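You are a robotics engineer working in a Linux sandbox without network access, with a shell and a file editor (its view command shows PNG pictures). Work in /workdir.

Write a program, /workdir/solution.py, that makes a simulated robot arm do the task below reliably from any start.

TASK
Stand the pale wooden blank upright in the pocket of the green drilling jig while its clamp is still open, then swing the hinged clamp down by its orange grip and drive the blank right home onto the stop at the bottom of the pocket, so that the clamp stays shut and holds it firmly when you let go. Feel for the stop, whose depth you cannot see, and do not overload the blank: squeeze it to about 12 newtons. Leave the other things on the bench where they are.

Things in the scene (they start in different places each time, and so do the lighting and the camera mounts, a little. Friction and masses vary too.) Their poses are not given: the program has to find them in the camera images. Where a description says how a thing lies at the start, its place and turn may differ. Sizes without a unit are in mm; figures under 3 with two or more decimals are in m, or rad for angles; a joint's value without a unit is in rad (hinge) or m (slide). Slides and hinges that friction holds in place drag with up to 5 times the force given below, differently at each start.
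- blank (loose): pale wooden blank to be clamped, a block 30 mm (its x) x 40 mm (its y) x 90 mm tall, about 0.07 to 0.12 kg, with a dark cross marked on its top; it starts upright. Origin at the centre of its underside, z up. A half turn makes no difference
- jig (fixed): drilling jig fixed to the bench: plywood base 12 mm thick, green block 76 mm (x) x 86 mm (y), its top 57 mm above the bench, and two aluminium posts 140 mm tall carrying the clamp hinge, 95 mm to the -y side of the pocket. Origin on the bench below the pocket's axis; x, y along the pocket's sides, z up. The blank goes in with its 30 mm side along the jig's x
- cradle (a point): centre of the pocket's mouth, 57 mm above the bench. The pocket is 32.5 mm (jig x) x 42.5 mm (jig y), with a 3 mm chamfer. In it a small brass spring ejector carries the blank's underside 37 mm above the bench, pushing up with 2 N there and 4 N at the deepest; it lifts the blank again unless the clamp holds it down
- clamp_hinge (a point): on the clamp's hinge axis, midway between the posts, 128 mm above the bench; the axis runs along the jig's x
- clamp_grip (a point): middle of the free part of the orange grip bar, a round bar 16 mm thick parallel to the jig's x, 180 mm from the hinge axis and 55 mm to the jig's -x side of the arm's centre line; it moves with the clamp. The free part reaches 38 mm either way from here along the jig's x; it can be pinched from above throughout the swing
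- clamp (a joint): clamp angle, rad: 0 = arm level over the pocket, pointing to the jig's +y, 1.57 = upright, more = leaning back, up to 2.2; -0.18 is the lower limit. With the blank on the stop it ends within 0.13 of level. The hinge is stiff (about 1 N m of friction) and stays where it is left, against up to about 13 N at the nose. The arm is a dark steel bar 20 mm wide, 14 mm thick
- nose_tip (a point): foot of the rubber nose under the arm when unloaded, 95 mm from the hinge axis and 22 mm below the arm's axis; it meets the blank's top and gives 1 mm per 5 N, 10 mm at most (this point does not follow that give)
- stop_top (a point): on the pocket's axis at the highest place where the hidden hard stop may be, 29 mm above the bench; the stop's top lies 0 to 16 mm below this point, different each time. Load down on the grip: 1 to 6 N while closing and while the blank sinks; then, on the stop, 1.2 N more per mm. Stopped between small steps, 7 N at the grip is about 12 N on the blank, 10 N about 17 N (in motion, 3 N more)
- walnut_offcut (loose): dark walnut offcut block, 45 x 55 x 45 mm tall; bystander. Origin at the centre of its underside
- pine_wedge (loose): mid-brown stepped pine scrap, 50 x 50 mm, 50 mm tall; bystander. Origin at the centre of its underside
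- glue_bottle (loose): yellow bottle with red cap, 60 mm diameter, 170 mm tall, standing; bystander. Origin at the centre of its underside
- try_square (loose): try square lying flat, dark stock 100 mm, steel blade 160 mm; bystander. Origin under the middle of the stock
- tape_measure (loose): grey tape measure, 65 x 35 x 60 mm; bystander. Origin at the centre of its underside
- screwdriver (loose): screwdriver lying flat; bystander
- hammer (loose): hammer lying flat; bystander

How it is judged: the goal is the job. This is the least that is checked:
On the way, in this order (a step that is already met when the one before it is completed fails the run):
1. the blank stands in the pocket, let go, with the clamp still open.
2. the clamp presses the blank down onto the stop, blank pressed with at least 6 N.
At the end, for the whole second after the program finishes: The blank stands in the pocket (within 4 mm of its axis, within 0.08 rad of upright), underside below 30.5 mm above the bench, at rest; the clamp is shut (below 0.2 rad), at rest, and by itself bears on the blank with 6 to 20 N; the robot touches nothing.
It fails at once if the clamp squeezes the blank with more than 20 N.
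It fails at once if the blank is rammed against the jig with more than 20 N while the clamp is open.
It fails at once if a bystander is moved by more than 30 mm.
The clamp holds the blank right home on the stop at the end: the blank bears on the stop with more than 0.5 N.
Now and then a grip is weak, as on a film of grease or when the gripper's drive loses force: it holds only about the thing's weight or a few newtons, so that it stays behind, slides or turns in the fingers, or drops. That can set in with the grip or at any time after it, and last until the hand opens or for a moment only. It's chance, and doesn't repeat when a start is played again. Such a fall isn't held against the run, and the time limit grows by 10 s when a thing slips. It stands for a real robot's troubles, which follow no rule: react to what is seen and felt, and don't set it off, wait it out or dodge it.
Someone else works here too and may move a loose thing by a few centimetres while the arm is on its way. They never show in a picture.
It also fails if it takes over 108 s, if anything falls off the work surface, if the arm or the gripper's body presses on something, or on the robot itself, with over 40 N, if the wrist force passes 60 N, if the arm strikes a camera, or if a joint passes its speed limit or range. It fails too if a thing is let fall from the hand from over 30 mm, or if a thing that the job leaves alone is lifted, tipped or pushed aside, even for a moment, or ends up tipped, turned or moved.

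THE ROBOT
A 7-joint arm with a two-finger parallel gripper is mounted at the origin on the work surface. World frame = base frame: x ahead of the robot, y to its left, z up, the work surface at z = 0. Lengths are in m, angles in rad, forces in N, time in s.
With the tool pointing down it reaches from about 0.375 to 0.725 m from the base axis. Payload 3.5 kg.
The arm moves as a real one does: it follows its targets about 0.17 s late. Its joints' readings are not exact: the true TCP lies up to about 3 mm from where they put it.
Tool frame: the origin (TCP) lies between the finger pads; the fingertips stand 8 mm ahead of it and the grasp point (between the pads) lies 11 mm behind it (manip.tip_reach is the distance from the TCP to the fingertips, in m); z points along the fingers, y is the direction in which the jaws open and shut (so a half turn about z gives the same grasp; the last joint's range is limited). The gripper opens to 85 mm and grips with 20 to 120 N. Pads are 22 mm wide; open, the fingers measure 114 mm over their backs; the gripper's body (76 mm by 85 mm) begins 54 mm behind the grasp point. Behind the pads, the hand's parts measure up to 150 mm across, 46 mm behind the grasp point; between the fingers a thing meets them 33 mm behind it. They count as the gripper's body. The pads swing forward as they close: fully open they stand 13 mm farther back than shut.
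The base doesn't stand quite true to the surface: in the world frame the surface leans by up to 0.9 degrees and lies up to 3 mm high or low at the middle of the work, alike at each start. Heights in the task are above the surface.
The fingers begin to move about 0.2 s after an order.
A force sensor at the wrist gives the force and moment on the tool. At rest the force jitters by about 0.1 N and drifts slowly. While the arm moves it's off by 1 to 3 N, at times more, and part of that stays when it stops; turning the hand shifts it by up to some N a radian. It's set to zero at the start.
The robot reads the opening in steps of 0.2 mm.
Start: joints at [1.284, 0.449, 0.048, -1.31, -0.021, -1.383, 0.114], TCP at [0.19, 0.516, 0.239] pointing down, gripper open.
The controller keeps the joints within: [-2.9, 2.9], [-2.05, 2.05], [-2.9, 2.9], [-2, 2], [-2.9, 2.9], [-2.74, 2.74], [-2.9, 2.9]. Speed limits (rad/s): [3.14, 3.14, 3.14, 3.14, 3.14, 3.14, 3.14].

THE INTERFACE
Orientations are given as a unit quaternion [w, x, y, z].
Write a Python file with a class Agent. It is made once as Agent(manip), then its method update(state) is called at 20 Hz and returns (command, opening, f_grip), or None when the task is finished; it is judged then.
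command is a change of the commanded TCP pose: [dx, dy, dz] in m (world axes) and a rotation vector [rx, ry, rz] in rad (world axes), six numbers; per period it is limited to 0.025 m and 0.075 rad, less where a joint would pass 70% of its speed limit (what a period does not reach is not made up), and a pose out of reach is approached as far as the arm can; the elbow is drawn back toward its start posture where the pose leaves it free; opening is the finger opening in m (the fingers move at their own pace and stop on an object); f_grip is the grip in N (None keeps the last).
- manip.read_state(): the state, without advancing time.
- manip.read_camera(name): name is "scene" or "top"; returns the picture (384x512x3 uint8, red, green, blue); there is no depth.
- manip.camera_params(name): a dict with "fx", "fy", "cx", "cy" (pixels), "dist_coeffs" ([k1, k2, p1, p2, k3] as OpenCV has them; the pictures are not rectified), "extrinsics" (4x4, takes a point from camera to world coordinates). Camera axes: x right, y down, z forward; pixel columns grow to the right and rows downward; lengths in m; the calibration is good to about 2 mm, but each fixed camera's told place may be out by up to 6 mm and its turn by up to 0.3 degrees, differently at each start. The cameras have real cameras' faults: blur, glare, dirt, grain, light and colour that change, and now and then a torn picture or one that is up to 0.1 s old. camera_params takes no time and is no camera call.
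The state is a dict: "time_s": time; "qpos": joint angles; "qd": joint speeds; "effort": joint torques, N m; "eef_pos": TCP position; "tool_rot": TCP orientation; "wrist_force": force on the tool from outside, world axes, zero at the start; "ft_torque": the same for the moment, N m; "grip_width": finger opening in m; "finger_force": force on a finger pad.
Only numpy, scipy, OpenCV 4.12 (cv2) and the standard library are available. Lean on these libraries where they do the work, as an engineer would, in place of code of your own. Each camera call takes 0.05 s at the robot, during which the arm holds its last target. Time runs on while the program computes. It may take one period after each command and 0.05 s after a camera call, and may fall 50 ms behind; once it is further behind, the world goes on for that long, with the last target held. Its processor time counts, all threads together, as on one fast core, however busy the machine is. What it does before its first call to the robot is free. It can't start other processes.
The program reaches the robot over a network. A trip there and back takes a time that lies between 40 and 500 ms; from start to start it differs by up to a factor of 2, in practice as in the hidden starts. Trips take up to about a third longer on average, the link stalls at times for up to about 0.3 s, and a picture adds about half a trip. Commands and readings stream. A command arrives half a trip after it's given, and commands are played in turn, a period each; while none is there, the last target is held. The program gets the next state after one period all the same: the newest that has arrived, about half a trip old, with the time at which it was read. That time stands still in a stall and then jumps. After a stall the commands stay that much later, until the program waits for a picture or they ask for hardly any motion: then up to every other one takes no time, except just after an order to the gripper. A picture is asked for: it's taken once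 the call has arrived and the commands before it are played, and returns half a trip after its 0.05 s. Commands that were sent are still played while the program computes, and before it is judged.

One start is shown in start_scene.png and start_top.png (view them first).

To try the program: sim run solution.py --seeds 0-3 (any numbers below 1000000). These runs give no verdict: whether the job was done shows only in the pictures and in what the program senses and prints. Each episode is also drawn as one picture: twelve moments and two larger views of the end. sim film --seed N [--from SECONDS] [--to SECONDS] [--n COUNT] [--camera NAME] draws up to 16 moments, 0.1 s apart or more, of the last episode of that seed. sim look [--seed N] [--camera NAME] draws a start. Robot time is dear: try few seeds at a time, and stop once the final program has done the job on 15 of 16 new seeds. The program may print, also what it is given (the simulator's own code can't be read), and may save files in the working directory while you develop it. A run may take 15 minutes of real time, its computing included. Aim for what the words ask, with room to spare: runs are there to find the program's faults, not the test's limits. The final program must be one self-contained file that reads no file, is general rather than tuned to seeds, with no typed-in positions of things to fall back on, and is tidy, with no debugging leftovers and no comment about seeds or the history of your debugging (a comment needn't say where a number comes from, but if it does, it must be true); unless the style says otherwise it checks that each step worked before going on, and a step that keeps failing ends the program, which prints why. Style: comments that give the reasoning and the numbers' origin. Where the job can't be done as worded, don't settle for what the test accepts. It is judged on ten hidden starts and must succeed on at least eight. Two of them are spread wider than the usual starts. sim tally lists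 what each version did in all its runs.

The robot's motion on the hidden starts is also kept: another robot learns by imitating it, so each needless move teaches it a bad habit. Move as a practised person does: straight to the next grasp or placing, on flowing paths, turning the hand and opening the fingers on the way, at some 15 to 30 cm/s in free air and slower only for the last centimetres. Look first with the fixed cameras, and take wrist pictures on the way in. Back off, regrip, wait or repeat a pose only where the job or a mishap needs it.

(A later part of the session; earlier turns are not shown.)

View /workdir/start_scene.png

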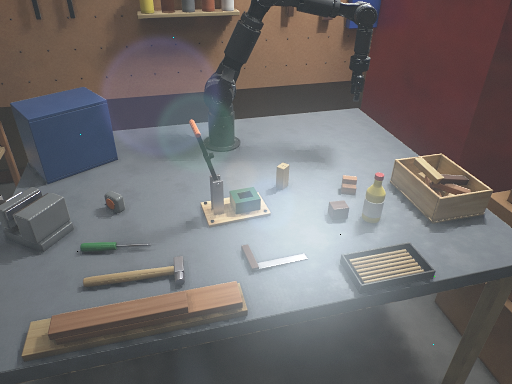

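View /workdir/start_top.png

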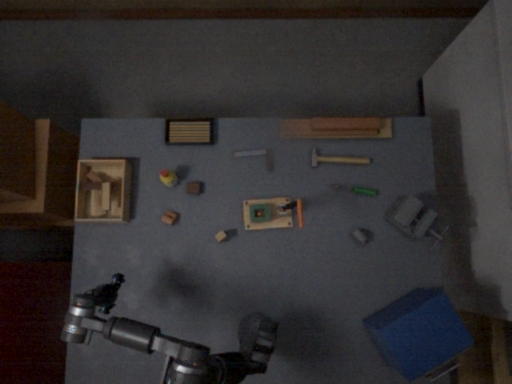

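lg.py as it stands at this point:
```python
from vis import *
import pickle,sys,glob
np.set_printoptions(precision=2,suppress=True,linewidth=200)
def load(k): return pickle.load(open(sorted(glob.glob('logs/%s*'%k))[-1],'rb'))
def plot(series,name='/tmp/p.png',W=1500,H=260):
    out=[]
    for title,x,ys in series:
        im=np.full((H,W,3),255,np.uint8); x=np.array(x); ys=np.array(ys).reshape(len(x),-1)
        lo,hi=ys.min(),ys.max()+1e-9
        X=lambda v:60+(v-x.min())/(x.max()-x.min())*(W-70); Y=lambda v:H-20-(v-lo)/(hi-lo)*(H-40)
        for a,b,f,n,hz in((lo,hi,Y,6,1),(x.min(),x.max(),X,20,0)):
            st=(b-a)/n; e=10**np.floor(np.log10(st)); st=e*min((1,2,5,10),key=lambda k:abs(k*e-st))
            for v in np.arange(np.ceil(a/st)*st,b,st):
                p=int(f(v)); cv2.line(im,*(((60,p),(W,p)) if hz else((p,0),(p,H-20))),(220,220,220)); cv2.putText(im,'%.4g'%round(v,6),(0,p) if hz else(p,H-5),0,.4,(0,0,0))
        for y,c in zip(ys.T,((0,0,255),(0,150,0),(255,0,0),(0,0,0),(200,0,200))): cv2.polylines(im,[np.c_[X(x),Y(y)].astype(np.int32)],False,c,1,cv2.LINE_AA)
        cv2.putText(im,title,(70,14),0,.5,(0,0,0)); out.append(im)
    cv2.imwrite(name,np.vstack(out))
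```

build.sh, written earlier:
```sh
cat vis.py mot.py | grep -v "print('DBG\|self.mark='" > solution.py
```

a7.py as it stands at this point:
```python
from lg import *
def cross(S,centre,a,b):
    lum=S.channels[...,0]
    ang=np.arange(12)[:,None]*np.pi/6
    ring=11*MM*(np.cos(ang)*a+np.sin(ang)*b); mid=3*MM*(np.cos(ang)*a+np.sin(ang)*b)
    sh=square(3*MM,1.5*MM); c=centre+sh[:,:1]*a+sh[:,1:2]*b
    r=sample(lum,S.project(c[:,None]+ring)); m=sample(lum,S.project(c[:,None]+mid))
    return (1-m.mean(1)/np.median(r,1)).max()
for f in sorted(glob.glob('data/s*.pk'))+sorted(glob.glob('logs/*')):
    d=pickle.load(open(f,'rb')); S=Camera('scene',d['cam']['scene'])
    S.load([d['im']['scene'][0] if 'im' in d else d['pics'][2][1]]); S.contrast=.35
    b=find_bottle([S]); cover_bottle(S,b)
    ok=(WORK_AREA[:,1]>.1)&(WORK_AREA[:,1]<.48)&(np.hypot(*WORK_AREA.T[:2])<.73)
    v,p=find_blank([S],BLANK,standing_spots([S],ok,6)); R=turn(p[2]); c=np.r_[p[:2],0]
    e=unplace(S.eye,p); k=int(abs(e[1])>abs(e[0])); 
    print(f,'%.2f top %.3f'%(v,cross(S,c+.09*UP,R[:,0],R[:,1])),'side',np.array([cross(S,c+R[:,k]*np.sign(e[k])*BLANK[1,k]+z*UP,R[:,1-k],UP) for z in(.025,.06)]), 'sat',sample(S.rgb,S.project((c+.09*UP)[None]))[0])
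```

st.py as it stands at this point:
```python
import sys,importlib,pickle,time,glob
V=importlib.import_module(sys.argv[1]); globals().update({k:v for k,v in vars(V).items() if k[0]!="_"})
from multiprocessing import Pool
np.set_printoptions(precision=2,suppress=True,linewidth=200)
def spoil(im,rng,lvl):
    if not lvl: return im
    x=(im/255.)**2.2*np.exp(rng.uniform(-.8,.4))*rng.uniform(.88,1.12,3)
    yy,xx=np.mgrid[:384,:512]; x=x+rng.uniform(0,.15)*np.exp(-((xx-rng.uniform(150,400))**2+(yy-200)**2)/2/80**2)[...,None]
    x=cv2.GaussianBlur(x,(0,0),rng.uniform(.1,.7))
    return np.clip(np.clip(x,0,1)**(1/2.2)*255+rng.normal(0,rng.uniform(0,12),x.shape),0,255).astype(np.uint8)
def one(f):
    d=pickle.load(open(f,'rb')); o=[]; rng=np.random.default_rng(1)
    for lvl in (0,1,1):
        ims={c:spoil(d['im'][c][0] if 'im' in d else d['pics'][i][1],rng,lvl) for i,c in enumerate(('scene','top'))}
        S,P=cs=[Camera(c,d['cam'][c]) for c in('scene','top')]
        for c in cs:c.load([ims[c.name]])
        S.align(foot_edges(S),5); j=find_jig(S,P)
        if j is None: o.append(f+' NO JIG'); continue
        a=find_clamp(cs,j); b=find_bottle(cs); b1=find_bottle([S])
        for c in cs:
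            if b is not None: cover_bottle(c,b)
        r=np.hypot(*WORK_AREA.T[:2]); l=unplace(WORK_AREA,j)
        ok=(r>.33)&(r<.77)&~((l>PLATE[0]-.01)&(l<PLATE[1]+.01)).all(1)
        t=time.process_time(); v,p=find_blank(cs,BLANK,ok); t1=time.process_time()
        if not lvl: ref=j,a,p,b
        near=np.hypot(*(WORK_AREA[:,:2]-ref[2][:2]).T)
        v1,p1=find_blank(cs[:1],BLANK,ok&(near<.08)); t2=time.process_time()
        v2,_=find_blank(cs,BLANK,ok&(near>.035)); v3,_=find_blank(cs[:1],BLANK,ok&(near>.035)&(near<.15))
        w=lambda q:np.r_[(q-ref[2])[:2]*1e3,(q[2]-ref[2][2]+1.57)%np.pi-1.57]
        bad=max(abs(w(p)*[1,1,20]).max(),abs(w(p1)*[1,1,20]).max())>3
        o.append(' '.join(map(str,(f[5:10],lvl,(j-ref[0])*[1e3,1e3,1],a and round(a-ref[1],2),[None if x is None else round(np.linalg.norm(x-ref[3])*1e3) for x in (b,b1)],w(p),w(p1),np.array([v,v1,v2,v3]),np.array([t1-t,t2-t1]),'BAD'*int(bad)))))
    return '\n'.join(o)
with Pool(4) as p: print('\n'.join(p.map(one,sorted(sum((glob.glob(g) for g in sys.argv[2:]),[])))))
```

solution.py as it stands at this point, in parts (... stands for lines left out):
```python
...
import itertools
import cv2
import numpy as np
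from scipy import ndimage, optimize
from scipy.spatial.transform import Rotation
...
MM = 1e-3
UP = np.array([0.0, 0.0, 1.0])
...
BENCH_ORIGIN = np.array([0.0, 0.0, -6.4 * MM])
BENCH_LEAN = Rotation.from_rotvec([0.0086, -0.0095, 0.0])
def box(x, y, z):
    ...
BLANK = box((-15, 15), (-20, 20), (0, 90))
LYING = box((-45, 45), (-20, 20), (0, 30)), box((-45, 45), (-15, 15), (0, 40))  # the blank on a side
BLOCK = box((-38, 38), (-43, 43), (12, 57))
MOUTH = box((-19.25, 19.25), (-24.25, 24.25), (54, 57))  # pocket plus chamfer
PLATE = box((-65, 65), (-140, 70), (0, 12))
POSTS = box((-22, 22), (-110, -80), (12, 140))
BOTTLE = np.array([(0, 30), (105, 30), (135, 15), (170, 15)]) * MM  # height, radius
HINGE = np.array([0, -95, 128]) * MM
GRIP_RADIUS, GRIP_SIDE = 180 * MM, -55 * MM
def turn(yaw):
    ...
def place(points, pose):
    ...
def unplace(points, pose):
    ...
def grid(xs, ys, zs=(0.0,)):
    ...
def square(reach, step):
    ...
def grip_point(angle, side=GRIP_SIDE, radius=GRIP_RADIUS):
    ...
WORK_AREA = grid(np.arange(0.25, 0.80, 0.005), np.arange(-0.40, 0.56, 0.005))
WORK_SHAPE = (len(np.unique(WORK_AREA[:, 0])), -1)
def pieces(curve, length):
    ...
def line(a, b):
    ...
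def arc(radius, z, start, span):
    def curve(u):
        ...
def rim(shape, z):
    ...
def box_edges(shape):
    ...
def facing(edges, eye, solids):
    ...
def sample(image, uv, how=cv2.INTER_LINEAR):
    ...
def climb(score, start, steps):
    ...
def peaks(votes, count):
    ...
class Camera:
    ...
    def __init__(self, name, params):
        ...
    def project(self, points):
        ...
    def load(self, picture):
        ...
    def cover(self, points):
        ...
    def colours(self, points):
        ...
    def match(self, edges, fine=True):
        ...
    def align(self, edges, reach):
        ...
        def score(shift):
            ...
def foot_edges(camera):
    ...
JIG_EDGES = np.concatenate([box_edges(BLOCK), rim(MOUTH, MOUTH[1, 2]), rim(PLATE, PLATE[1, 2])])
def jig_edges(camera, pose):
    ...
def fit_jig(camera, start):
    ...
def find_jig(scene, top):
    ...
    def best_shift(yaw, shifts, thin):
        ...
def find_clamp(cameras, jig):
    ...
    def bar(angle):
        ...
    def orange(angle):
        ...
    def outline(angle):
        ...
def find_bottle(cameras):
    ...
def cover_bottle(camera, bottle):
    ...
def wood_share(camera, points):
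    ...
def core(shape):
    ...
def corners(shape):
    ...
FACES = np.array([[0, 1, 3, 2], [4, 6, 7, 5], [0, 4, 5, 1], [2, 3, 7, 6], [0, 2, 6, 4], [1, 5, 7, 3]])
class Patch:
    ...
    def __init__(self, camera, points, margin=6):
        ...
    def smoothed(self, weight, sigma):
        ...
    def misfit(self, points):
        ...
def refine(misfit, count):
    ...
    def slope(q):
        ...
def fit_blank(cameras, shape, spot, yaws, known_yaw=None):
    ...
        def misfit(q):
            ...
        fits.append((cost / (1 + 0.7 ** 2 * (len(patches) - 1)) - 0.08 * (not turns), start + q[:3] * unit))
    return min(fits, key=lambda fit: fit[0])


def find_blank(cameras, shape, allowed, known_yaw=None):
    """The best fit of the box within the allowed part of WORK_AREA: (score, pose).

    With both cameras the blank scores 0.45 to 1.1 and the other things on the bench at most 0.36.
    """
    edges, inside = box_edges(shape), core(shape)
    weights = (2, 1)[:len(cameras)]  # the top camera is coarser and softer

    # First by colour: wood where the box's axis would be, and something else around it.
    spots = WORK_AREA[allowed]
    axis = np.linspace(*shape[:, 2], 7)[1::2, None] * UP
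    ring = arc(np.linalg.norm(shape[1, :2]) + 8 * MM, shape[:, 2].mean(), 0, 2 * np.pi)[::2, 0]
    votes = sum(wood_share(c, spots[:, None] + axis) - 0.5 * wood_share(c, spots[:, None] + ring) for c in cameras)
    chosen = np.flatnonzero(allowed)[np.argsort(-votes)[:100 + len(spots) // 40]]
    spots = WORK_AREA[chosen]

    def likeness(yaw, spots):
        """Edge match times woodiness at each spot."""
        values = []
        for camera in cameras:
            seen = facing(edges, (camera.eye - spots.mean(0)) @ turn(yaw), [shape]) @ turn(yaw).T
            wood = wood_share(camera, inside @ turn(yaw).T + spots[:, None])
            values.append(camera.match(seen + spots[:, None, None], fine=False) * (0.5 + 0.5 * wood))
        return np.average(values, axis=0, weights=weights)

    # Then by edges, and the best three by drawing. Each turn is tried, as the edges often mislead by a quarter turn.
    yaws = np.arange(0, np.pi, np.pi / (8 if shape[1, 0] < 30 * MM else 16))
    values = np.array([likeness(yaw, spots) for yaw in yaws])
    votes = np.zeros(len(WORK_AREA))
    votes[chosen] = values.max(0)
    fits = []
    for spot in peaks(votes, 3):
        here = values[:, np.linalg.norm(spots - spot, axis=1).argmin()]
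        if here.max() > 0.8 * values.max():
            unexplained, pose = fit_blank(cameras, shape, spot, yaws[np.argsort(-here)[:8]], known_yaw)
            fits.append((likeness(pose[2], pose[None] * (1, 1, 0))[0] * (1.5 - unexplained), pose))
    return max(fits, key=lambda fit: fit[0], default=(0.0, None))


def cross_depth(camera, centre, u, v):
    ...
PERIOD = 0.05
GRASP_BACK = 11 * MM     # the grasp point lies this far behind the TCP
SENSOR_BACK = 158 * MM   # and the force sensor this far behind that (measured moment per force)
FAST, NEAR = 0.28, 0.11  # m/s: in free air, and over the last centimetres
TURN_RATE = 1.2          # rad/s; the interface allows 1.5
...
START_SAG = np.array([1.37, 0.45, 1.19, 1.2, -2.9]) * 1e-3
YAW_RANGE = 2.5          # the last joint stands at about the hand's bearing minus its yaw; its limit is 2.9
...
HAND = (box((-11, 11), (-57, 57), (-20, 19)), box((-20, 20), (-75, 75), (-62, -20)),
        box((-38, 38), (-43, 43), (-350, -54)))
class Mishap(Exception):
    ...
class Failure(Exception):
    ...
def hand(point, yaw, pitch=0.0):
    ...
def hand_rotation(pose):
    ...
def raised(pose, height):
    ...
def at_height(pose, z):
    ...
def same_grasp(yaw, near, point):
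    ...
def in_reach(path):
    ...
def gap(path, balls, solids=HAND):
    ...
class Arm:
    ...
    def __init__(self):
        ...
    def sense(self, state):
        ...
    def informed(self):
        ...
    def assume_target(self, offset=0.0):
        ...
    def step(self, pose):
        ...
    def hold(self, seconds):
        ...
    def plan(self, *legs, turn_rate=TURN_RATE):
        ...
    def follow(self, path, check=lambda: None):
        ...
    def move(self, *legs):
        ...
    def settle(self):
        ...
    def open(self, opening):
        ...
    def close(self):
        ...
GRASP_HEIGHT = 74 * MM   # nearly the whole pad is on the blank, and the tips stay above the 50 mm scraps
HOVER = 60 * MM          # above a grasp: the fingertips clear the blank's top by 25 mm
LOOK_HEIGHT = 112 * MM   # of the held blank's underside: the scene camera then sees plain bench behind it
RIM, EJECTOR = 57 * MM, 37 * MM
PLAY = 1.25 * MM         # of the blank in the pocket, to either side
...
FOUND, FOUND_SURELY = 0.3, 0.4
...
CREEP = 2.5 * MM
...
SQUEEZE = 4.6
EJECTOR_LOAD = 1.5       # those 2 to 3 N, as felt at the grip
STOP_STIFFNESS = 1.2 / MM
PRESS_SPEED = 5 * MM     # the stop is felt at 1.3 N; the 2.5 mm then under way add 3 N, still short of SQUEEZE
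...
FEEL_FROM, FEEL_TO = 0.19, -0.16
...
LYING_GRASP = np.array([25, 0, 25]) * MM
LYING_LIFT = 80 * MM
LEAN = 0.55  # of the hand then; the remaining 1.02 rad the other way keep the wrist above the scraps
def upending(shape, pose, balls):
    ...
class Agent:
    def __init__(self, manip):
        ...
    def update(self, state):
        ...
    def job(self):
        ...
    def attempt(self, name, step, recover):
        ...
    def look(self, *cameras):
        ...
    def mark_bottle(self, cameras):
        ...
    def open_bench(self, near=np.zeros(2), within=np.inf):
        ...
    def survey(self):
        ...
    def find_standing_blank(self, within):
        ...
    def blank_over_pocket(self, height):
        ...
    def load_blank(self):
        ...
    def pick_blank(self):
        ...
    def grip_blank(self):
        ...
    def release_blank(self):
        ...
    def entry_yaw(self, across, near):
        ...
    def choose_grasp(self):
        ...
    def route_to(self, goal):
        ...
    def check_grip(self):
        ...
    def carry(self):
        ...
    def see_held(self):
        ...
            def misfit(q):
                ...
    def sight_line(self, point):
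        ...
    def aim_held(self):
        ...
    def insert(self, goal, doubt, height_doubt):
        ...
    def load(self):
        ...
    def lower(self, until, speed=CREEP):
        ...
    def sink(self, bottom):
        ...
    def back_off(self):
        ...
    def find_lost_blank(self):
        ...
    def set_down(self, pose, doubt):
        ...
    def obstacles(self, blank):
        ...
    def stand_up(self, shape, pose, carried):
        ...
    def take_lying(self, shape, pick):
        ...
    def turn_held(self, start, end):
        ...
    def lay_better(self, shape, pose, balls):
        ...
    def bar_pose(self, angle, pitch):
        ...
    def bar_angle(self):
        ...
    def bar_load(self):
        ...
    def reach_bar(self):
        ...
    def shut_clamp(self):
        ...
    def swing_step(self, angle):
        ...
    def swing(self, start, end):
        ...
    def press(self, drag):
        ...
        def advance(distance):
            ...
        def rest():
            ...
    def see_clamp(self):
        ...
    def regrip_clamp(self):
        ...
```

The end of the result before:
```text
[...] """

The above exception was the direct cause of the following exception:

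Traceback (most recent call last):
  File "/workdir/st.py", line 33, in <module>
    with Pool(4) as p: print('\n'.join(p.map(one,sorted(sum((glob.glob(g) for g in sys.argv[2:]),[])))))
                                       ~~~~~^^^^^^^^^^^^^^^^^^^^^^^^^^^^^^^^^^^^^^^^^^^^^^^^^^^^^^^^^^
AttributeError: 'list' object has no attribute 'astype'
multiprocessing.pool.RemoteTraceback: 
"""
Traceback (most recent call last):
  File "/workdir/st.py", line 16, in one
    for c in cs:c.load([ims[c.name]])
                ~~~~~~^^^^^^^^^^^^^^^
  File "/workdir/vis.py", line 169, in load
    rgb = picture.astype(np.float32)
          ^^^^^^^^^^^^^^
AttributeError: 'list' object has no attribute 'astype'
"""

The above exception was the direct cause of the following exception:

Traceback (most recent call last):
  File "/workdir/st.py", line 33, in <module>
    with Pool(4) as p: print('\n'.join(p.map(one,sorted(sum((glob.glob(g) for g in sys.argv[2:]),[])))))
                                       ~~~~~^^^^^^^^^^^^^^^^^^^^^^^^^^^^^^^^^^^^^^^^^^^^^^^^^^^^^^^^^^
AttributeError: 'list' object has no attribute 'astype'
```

```bash
cd /workdir; sed -i 's/c.load(\[ims\[c.name\]\])/c.load(ims[c.name])/' st.py; python st.py vis_prev 'data/s*.pk' 'logs/2375_*' > /tmp/o1 2>&1; python st.py vis 'data/s*.pk' 'logs/2375_*' > /tmp/o2 2>&1; grep -c "BAD\|NO JIG" /tmp/o1 /tmp/o2; grep "BAD" /tmp/o1; echo; cat /tmp/o2
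```

```text
/tmp/o1:0
/tmp/o2:0

s0.pk 0 [0. 0. 0.] 0.0 [0, 5] [0. 0. 0.] [ 0.01  0.34 -0.03] [0.49 0.44 0.25 0.31] [2.31 0.4 ] 
s0.pk 1 [ 0.08 -0.35 -0.  ] 0.0 [0, 5] [ 0.35  0.1  -0.01] [ 0.34  0.45 -0.03] [0.46 0.45 0.25 0.3 ] [2.04 0.42] 
s0.pk 1 [-0.01 -0.06 -0.  ] 0.0 [0, 0] [-0.51  0.29  0.01] [-0.67  0.68 -0.01] [0.44 0.37 0.26 0.29] [2.67 0.25] 
s1.pk 0 [0. 0. 0.] 0.0 [0, 0] [0. 0. 0.] [-0.09  0.02  0.01] [0.98 0.96 0.24 0.29] [1.27 0.39] 
s1.pk 1 [-0.08 -0.08 -0.  ] -0.0 [7, 7] [-0.53  0.06  0.01] [-0.63  0.08  0.03] [0.76 0.78 0.26 0.29] [0.88 0.32] 
s1.pk 1 [-0.08  0.14  0.  ] 0.0 [0, 0] [ 0.02 -0.01  0.01] [-0.07  0.01  0.02] [0.86 0.81 0.27 0.29] [1.   0.36] 
s10.p 0 [0. 0. 0.] 0.0 [0, 0] [0. 0. 0.] [-0.13  0.03  0.01] [0.69 0.75 0.03 0.43] [2.32 0.46] 
s10.p 1 [ 0.   -0.12  0.  ] 0.0 [5, 7] [-0.18 -0.11  0.03] [-0.42 -0.07  0.05] [0.57 0.61 0.06 0.45] [2.05 0.45] 
s10.p 1 [ 0.13 -0.21  0.  ] 0.0 [0, 0] [ 0.43 -0.11 -0.01] [ 0.16 -0.18  0.01] [0.62 0.63 0.06 0.41] [2.02 0.4 ] 
s11.p 0 [0. 0. 0.] 0.0 [0, 0] [0. 0. 0.] [-0.07  0.01 -0.  ] [0.63 0.95 0.22 0.32] [2.1  0.33] 
s11.p 1 [-0.35  0.08  0.  ] 0.0 [5, 5] [-0.66  0.26 -0.  ] [-0.71  0.26 -0.  ] [0.57 0.85 0.23 0.32] [2.   0.43] 
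s11.p 1 [ 0.17 -0.09  0.  ] -0.0 [5, 5] [-0.08  0.2   0.01] [-0.15  0.19  0.01] [0.58 0.88 0.22 0.32] [1.71 0.31] 
s2.pk 0 [0. 0. 0.] 0.0 [0, 5] [0. 0. 0.] [-0.15  0.11 -0.  ] [0.8  0.83 0.12 0.39] [1.34 0.4 ] 
s2.pk 1 [ 0.29 -0.02  0.  ] 0.0 [5, 7] [ 0.47 -0.5   0.  ] [ 0.37 -0.43 -0.  ] [0.71 0.76 0.11 0.38] [0.84 0.34] 
s2.pk 1 [ 0.01 -0.03 -0.  ] 0.0 [0, 0] [ 0.01 -0.01 -0.  ] [-0.19  0.06  0.  ] [0.78 0.78 0.2  0.42] [1.29 0.67] 
s3.pk 0 [0. 0. 0.] 0.0 [0, 0] [0. 0. 0.] [-0.05 -0.04  0.01] [0.86 1.03 0.24 0.37] [1.06 0.4 ] 
s3.pk 1 [ 0.47 -0.24  0.  ] -0.0 [0, 0] [-0.01  0.05 -0.02] [-0.13  0.1  -0.01] [0.79 0.93 0.25 0.36] [1.36 0.37] 
s3.pk 1 [-0.23  0.03 -0.  ] 0.0 [5, 0] [0.03 0.03 0.  ] [ 0.01 -0.02  0.01] [0.79 0.9  0.27 0.37] [1.23 0.36] 
s4.pk 0 [0. 0. 0.] 0.0 [0, 0] [0. 0. 0.] [-0.07  0.03  0.  ] [0.99 1.16 0.3  0.42] [1.53 0.54] 
s4.pk 1 [0.27 0.32 0.  ] 0.0 [5, 7] [-0.52  0.57  0.01] [-0.64  0.59  0.01] [0.88 1.04 0.29 0.39] [1.4  0.79] 
s4.pk 1 [0.2  0.01 0.01] 0.0 [0, 0] [-0.04 -0.04  0.  ] [-0.23  0.03  0.01] [0.93 1.07 0.33 0.44] [1.38 0.49] 
s5.pk 0 [0. 0. 0.] 0.0 [0, 5] [0. 0. 0.] [ 0.01  0.12 -0.  ] [0.7  0.78 0.33 0.45] [1.46 0.41] 
s5.pk 1 [ 0.1   0.22 -0.  ] 0.0 [0, 5] [ 0.04  0.28 -0.01] [-0.07  0.45 -0.01] [0.7  0.8  0.32 0.42] [1.25 0.39] 
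s5.pk 1 [0.37 0.02 0.  ] 0.0 [0, 5] [ 0.81 -0.4   0.01] [ 0.95  0.21 -0.03] [0.66 0.73 0.35 0.47] [1.36 0.4 ] 
s6.pk 0 [0. 0. 0.] 0.0 [0, 0] [0. 0. 0.] [-0.1  0.1 -0. ] [0.67 0.74 0.32 0.35] [1.05 0.35] 
s6.pk 1 [-0.27 -0.12 -0.  ] 0.0 [5, 0] [-0.73  0.26  0.01] [-0.84  0.33  0.01] [0.59 0.69 0.27 0.35] [1.12 0.35] 
s6.pk 1 [ 0.49 -0.23 -0.  ] -0.0 [0, 0] [-0.31  0.21  0.  ] [-0.49  0.35  0.  ] [0.71 0.8  0.36 0.42] [1.18 0.37] 
s7.pk 0 [0. 0. 0.] 0.0 [0, 5] [0. 0. 0.] [-0.04  0.03  0.01] [0.81 0.84 0.16 0.63] [1.29 0.36] 
s7.pk 1 [ 0.8  -0.37 -0.  ] -0.0 [0, 5] [-0.56 -0.12  0.  ] [-0.73 -0.01  0.01] [0.69 0.72 0.3  0.57] [1.18 0.35] 
s7.pk 1 [ 0.04 -0.08 -0.  ] 0.0 [0, 5] [ 0.13 -0.05  0.  ] [0.08 0.01 0.01] [0.75 0.75 0.18 0.59] [1.13 0.35] 
s8.pk 0 [0. 0. 0.] 0.0 [0, 0] [0. 0. 0.] [-0.05 -0.12  0.01] [0.87 0.88 0.3  0.34] [1.32 0.39] 
s8.pk 1 [ 0.18 -0.32 -0.  ] -0.01 [0, 0] [-0.65 -0.03  0.03] [-0.54 -0.21  0.04] [0.6  0.84 0.27 0.31] [1.25 0.38] 
s8.pk 1 [ 0.18  0.18 -0.  ] -0.01 [5, 5] [-0.12 -0.16  0.01] [ 0.15 -0.57  0.02] [0.59 0.71 0.27 0.35] [1.49 0.4 ] 
s9.pk 0 [0. 0. 0.] 0.0 [0, 0] [0. 0. 0.] [-0.2   0.11 -0.01] [0.67 0.94 0.29 0.69] [3.25 0.36] 
s9.pk 1 [-0.09 -0.15 -0.  ] 0.0 [5, 0] [-0.31 -0.11  0.02] [-0.48 -0.03  0.01] [0.6  0.84 0.3  0.58] [3.24 0.36] 
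s9.pk 1 [-0.2   0.09 -0.  ] 0.0 [5, 0] [-0.46  0.3   0.01] [-0.51  0.29  0.01] [0.63 0.85 0.3  0.3 ] [3.19 0.36] 
2375_ 0 [0. 0. 0.] 0.0 [0, 5] [0. 0. 0.] [-0.12  0.05  0.  ] [1.03 1.28 0.47 0.66] [1.17 0.41] 
2375_ 1 [-0.08 -0.29  0.  ] 0.0 [0, 5] [ 0.66 -0.23  0.  ] [ 0.39 -0.17  0.02] [0.74 0.83 0.39 0.52] [1.19 0.7 ] 
2375_ 1 [-0.01  0.13 -0.  ] 0.0 [0, 5] [ 0.2   0.09 -0.  ] [0.04 0.19 0.  ] [0.82 0.93 0.42 0.55] [1.21 0.38]
```

```bash
cd /workdir; sed -i 's/With both cameras the blank scores 0.45 to 1.1 and the other things on the bench at most 0.36./In trial pictures from both cameras the blank scored 0.44 to 1.1, and the next best thing under two thirds of that./' vis.py; sh build.sh; awk 'length>120{print FNR": "length}' solution.py; sim run solution.py --seeds 210-215 | grep -v "printed"
```

```text
seed 210: ran (38.23 s, 0.86 s of it while the program computed)
  peaks (forces smoothed over 0.04 s; joint_speed as a share of its limit): {'wrist_N': 15.38, 'joint_speed': 0.34}; upsets: ['blank was moved 23 mm at 2.6 s']
    5.9 s, loading the blank: the blank slipped out of the fingers
    Done: the blank is clamped on the stop.
seed 211: ran (32.18 s, 0.65 s of it while the program computed)
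  peaks (forces smoothed over 0.04 s; joint_speed as a share of its limit): {'wrist_N': 14.63, 'joint_speed': 0.35}; upsets: ['blank was moved 22 mm at 2.5 s']
    Done: the blank is clamped on the stop.
seed 212: ran (28.01 s, 0.78 s of it while the program computed)
  peaks (forces smoothed over 0.04 s; joint_speed as a share of its limit): {'wrist_N': 14.75, 'joint_speed': 0.49}
    Done: the blank is clamped on the stop.
seed 213: ran (33.64 s, 0.77 s of it while the program computed)
  peaks (forces smoothed over 0.04 s; joint_speed as a share of its limit): {'wrist_N': 18.99, 'joint_speed': 0.35}
    Done: the blank is clamped on the stop.
seed 214: ran (30.64 s, 0.68 s of it while the program computed)
  peaks (forces smoothed over 0.04 s; joint_speed as a share of its limit): {'wrist_N': 15.93, 'joint_speed': 0.45}; upsets: ['blank was moved 24 mm at 2.0 s']
    Done: the blank is clamped on the stop.
seed 215: ran (33.55 s, 0.61 s of it while the program computed)
  peaks (forces smoothed over 0.04 s; joint_speed as a share of its limit): {'wrist_N': 14.68, 'joint_speed': 0.34}; upsets: ['blank was moved 25 mm at 1.9 s']
    Done: the blank is clamped on the stop.
seed 210 drawn, picture: /workdir/pics/film_87_210.png
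seed 211 drawn, picture: /workdir/pics/film_87_211.png
seed 212 drawn, picture: /workdir/pics/film_87_212.png
seed 213 drawn, picture: /workdir/pics/film_87_213.png
seed 214 drawn, picture: /workdir/pics/film_87_214.png
seed 215 drawn, picture: /workdir/pics/film_87_215.png
6 run
```

```bash
cd /workdir; sim run solution.py --seeds 216-220 | grep -v "printed\|drawn"
```

```text
seed 216: ran (32.49 s, 1.02 s of it while the program computed)
  peaks (forces smoothed over 0.04 s; joint_speed as a share of its limit): {'wrist_N': 13.69, 'joint_speed': 0.49}; upsets: ['blank was moved 17 mm at 2.7 s']
    Done: the blank is clamped on the stop.
seed 217: ran (31.33 s, 0.76 s of it while the program computed)
  peaks (forces smoothed over 0.04 s; joint_speed as a share of its limit): {'wrist_N': 14.89, 'joint_speed': 0.36}
    Done: the blank is clamped on the stop.
seed 218: ran (36.28 s, 0.83 s of it while the program computed)
  peaks (forces smoothed over 0.04 s; joint_speed as a share of its limit): {'wrist_N': 15.46, 'joint_speed': 0.34}; upsets: ['blank was moved 30 mm at 2.4 s']
    Done: the blank is clamped on the stop.
seed 219: stopped at 34.65 s: the program stopped with an error, or used up its computing time (34.65 s, 3.6 s of it while the program computed)
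  peaks (forces smoothed over 0.04 s; joint_speed as a share of its limit): {'wrist_N': 12.61, 'joint_speed': 0.49}; upsets: ['blank was moved 19 mm at 2.3 s']
    Traceback (most recent call last):
      File "/workdir/solution.py", line 702, in update
        return next(self.script, None)
      File "/workdir/solution.py", line 709, in job
        yield from self.attempt("loading the blank", self.load_blank, self.find_lost_blank)
      File "/workdir/solution.py", line 718, in attempt
        yield from recover()
      File "/workdir/solution.py", line 1086, in find_lost_blank
        seen = self.find_standing_blank(20 * MM)
      File "/workdir/solution.py", line 775, in find_standing_blank
        score, pose = find_blank([self.scene], BLANK, self.open_bench(self.blank, within), self.blank[2])
                      ~~~~~~~~~~^^^^^^^^^^^^^^^^^^^^^^^^^^^^^^^^^^^^^^^^^^^^^^^^^^^^^^^^^^^^^^^^^^^^^^^^^
      File "/workdir/solution.py", line 434, in find_blank
        votes = sum(wood_share(c, spots[:, None] + axis) - 0.5 * wood_share(c, spots[:, None] + ring) for c in cameras)
      File "/workdir/solution.py", line 434, in <genexpr>
        votes = sum(wood_share(c, spots[:, None] + axis) - 0.5 * wood_share(c, spots[:, None] + ring) for c in cameras)
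                    ~~~~~~~~~~^^^^^^^^^^^^^^^^^^^^^^^^^^
      File "/workdir/solution.py", line 326, in wood_share
        clear = sample(camera.clear, uv)
      File "/workdir/solution.py", line 124, in sample
        return cv2.remap(image, rows, None, how).reshape(uv.shape[:-1] + image.shape[2:])
               ~~~~~~~~~^^^^^^^^^^^^^^^^^^^^^^^^
    cv2.error: OpenCV(4.12.0) /io/opencv/modules/imgproc/src/imgwarp.cpp:1703: error: (-215:Assertion failed) !_map1.empty() in function 'remap'
    
    18.2 s, loading the blank: the blank is not standing in the pocket
    24.4 s, loading the blank: the blank is nowhere to be seen
    33.6 s, loading the blank: the blank is not standing in the pocket
seed 220: ran (35.68 s, 0.52 s of it while the program computed)
  peaks (forces smoothed over 0.04 s; joint_speed as a share of its limit): {'wrist_N': 17.36, 'joint_speed': 0.49}
    Done: the blank is clamped on the stop.
5 run
```

```bash
cd /workdir; cp $(ls -t pics/film_*_219.png | head -1) /tmp/f.png; cat vis.py mot.py wrap.py > dev.py; sim run dev.py --seeds 219 | grep -v "gaps\|drawn" | grep "DBG\| s, \|log\|seed"; ls -t logs | head -1
```

View /tmp/f.png

```text
seed 219: ran (37.07 s, 0.88 s of it while the program computed)
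    log 15104_155183
    DBG relook [ 2.32  18.744  0.   ]
    DBG held 0.75 [-1.828 -1.619] 0.000 [-0.074 -0.149  1.196] False 0.02992
    DBG share [-1.623 -0.639  0.983 -0.027]
    DBG touch 55.6 [15.343  5.096  0.   ] 23.9 [-0.25 -2.    0.  ]
    DBG touch 56.4 [-1.472  0.376  0.   ] 15.9 [-1.5  0.5  0. ]
    DBG pitch -0.16
    DBG over pocket 0.32458200816458815 [  0.264  -0.173 -19.805] 1.0
    DBG drag 7.411707647166493
    DBG level 9.78 rise 4.63 squeezed 3.23 angle -0.099 t 34.2
    DBG end clamp -0.0360000000000001
15104_155183.pk
```

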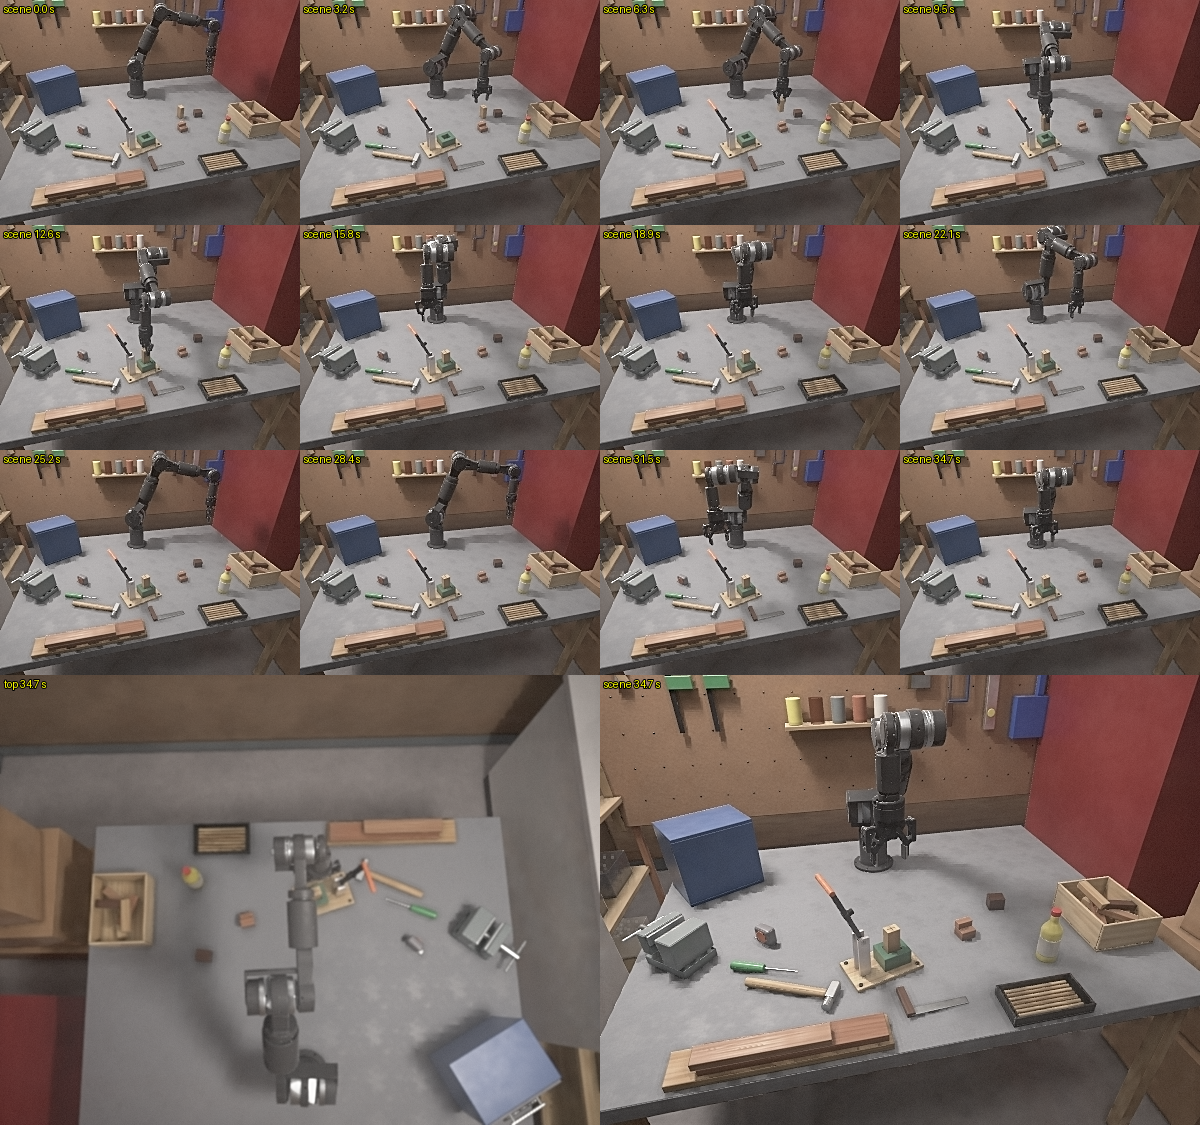

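```bash
cd /workdir; python - <<'E'
from lg import *
f=cv2.imread('/tmp/f.png'); print(f.shape)
big=cv2.resize(f[675:,600:],(512,384),interpolation=cv2.INTER_AREA)
d=load('15104'); T=[big]+[im[...,::-1] for n,im,st in d['pics'] if n=='scene'][2:]
T=[cv2.resize(t[185:275,205:295],None,fx=5,fy=5,interpolation=cv2.INTER_CUBIC) for t in T]
small=[f[225*(k//4):225*(k//4+1),300*(k%4):300*(k%4+1)] for k in (3,4,5,6)]
small=[cv2.resize(t[108:161,120:173],(450,450),interpolation=cv2.INTER_CUBIC) for t in small]
cv2.imwrite('/tmp/a.png',np.vstack([np.hstack(T[:4]),np.hstack(small)]))
v=d['vars']; S=Camera('scene',d['cam']['scene']); S.shift=d['shift'][0]; jig=v['jig']; print(jig,v['jig_for_arm'])
for im in (np.ascontiguousarray(big[...,::-1]),[im for n,im,st in d['pics'] if n=='scene'][3]):
  for h in (.037,.047,.057):
    S.load(im); S.cover(place(corners(BLOCK),jig)); u,p=fit_blank([S],BLANK+h*UP,jig,[jig[2]]); print(h,u,(p-jig)*1e3)
M=[l for l in d['log'] if 9<l['t']<19]; t=[l['t'] for l in M]
P=np.array([unplace(l['pose'][:3],jig) for l in M])*1e3; F=np.array([l['force']@turn(jig[2]) for l in M]); F-=F[0]
plot([('xy z-129',t,np.c_[P[:,:2].clip(-8,8),np.minimum(P[:,2]-129,8)]),('F',t,F),('pinch',t,[l['st']['finger_force'] for l in M])])
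E
```

View /tmp/a.png

View /tmp/p.png

```text
(1125, 1200, 3)
[ 0.63 -0.05  0.29] [ 0.63 -0.05  0.29]
0.037 1.0323338014414114 [ -7.22  -4.32 187.07]
0.047 1.055816702078367 [  2.36  -7.01 188.54]
0.057 1.0685108153344056 [  -4.35   -3.05 -456.96]
0.037 0.32458200816458815 [  0.26  -0.17 -19.8 ]
0.047 0.3632719329720148 [ 13.46  -2.73 -27.6 ]
0.057 1.5742358791253748 [-27.9    5.43  19.9 ]
```

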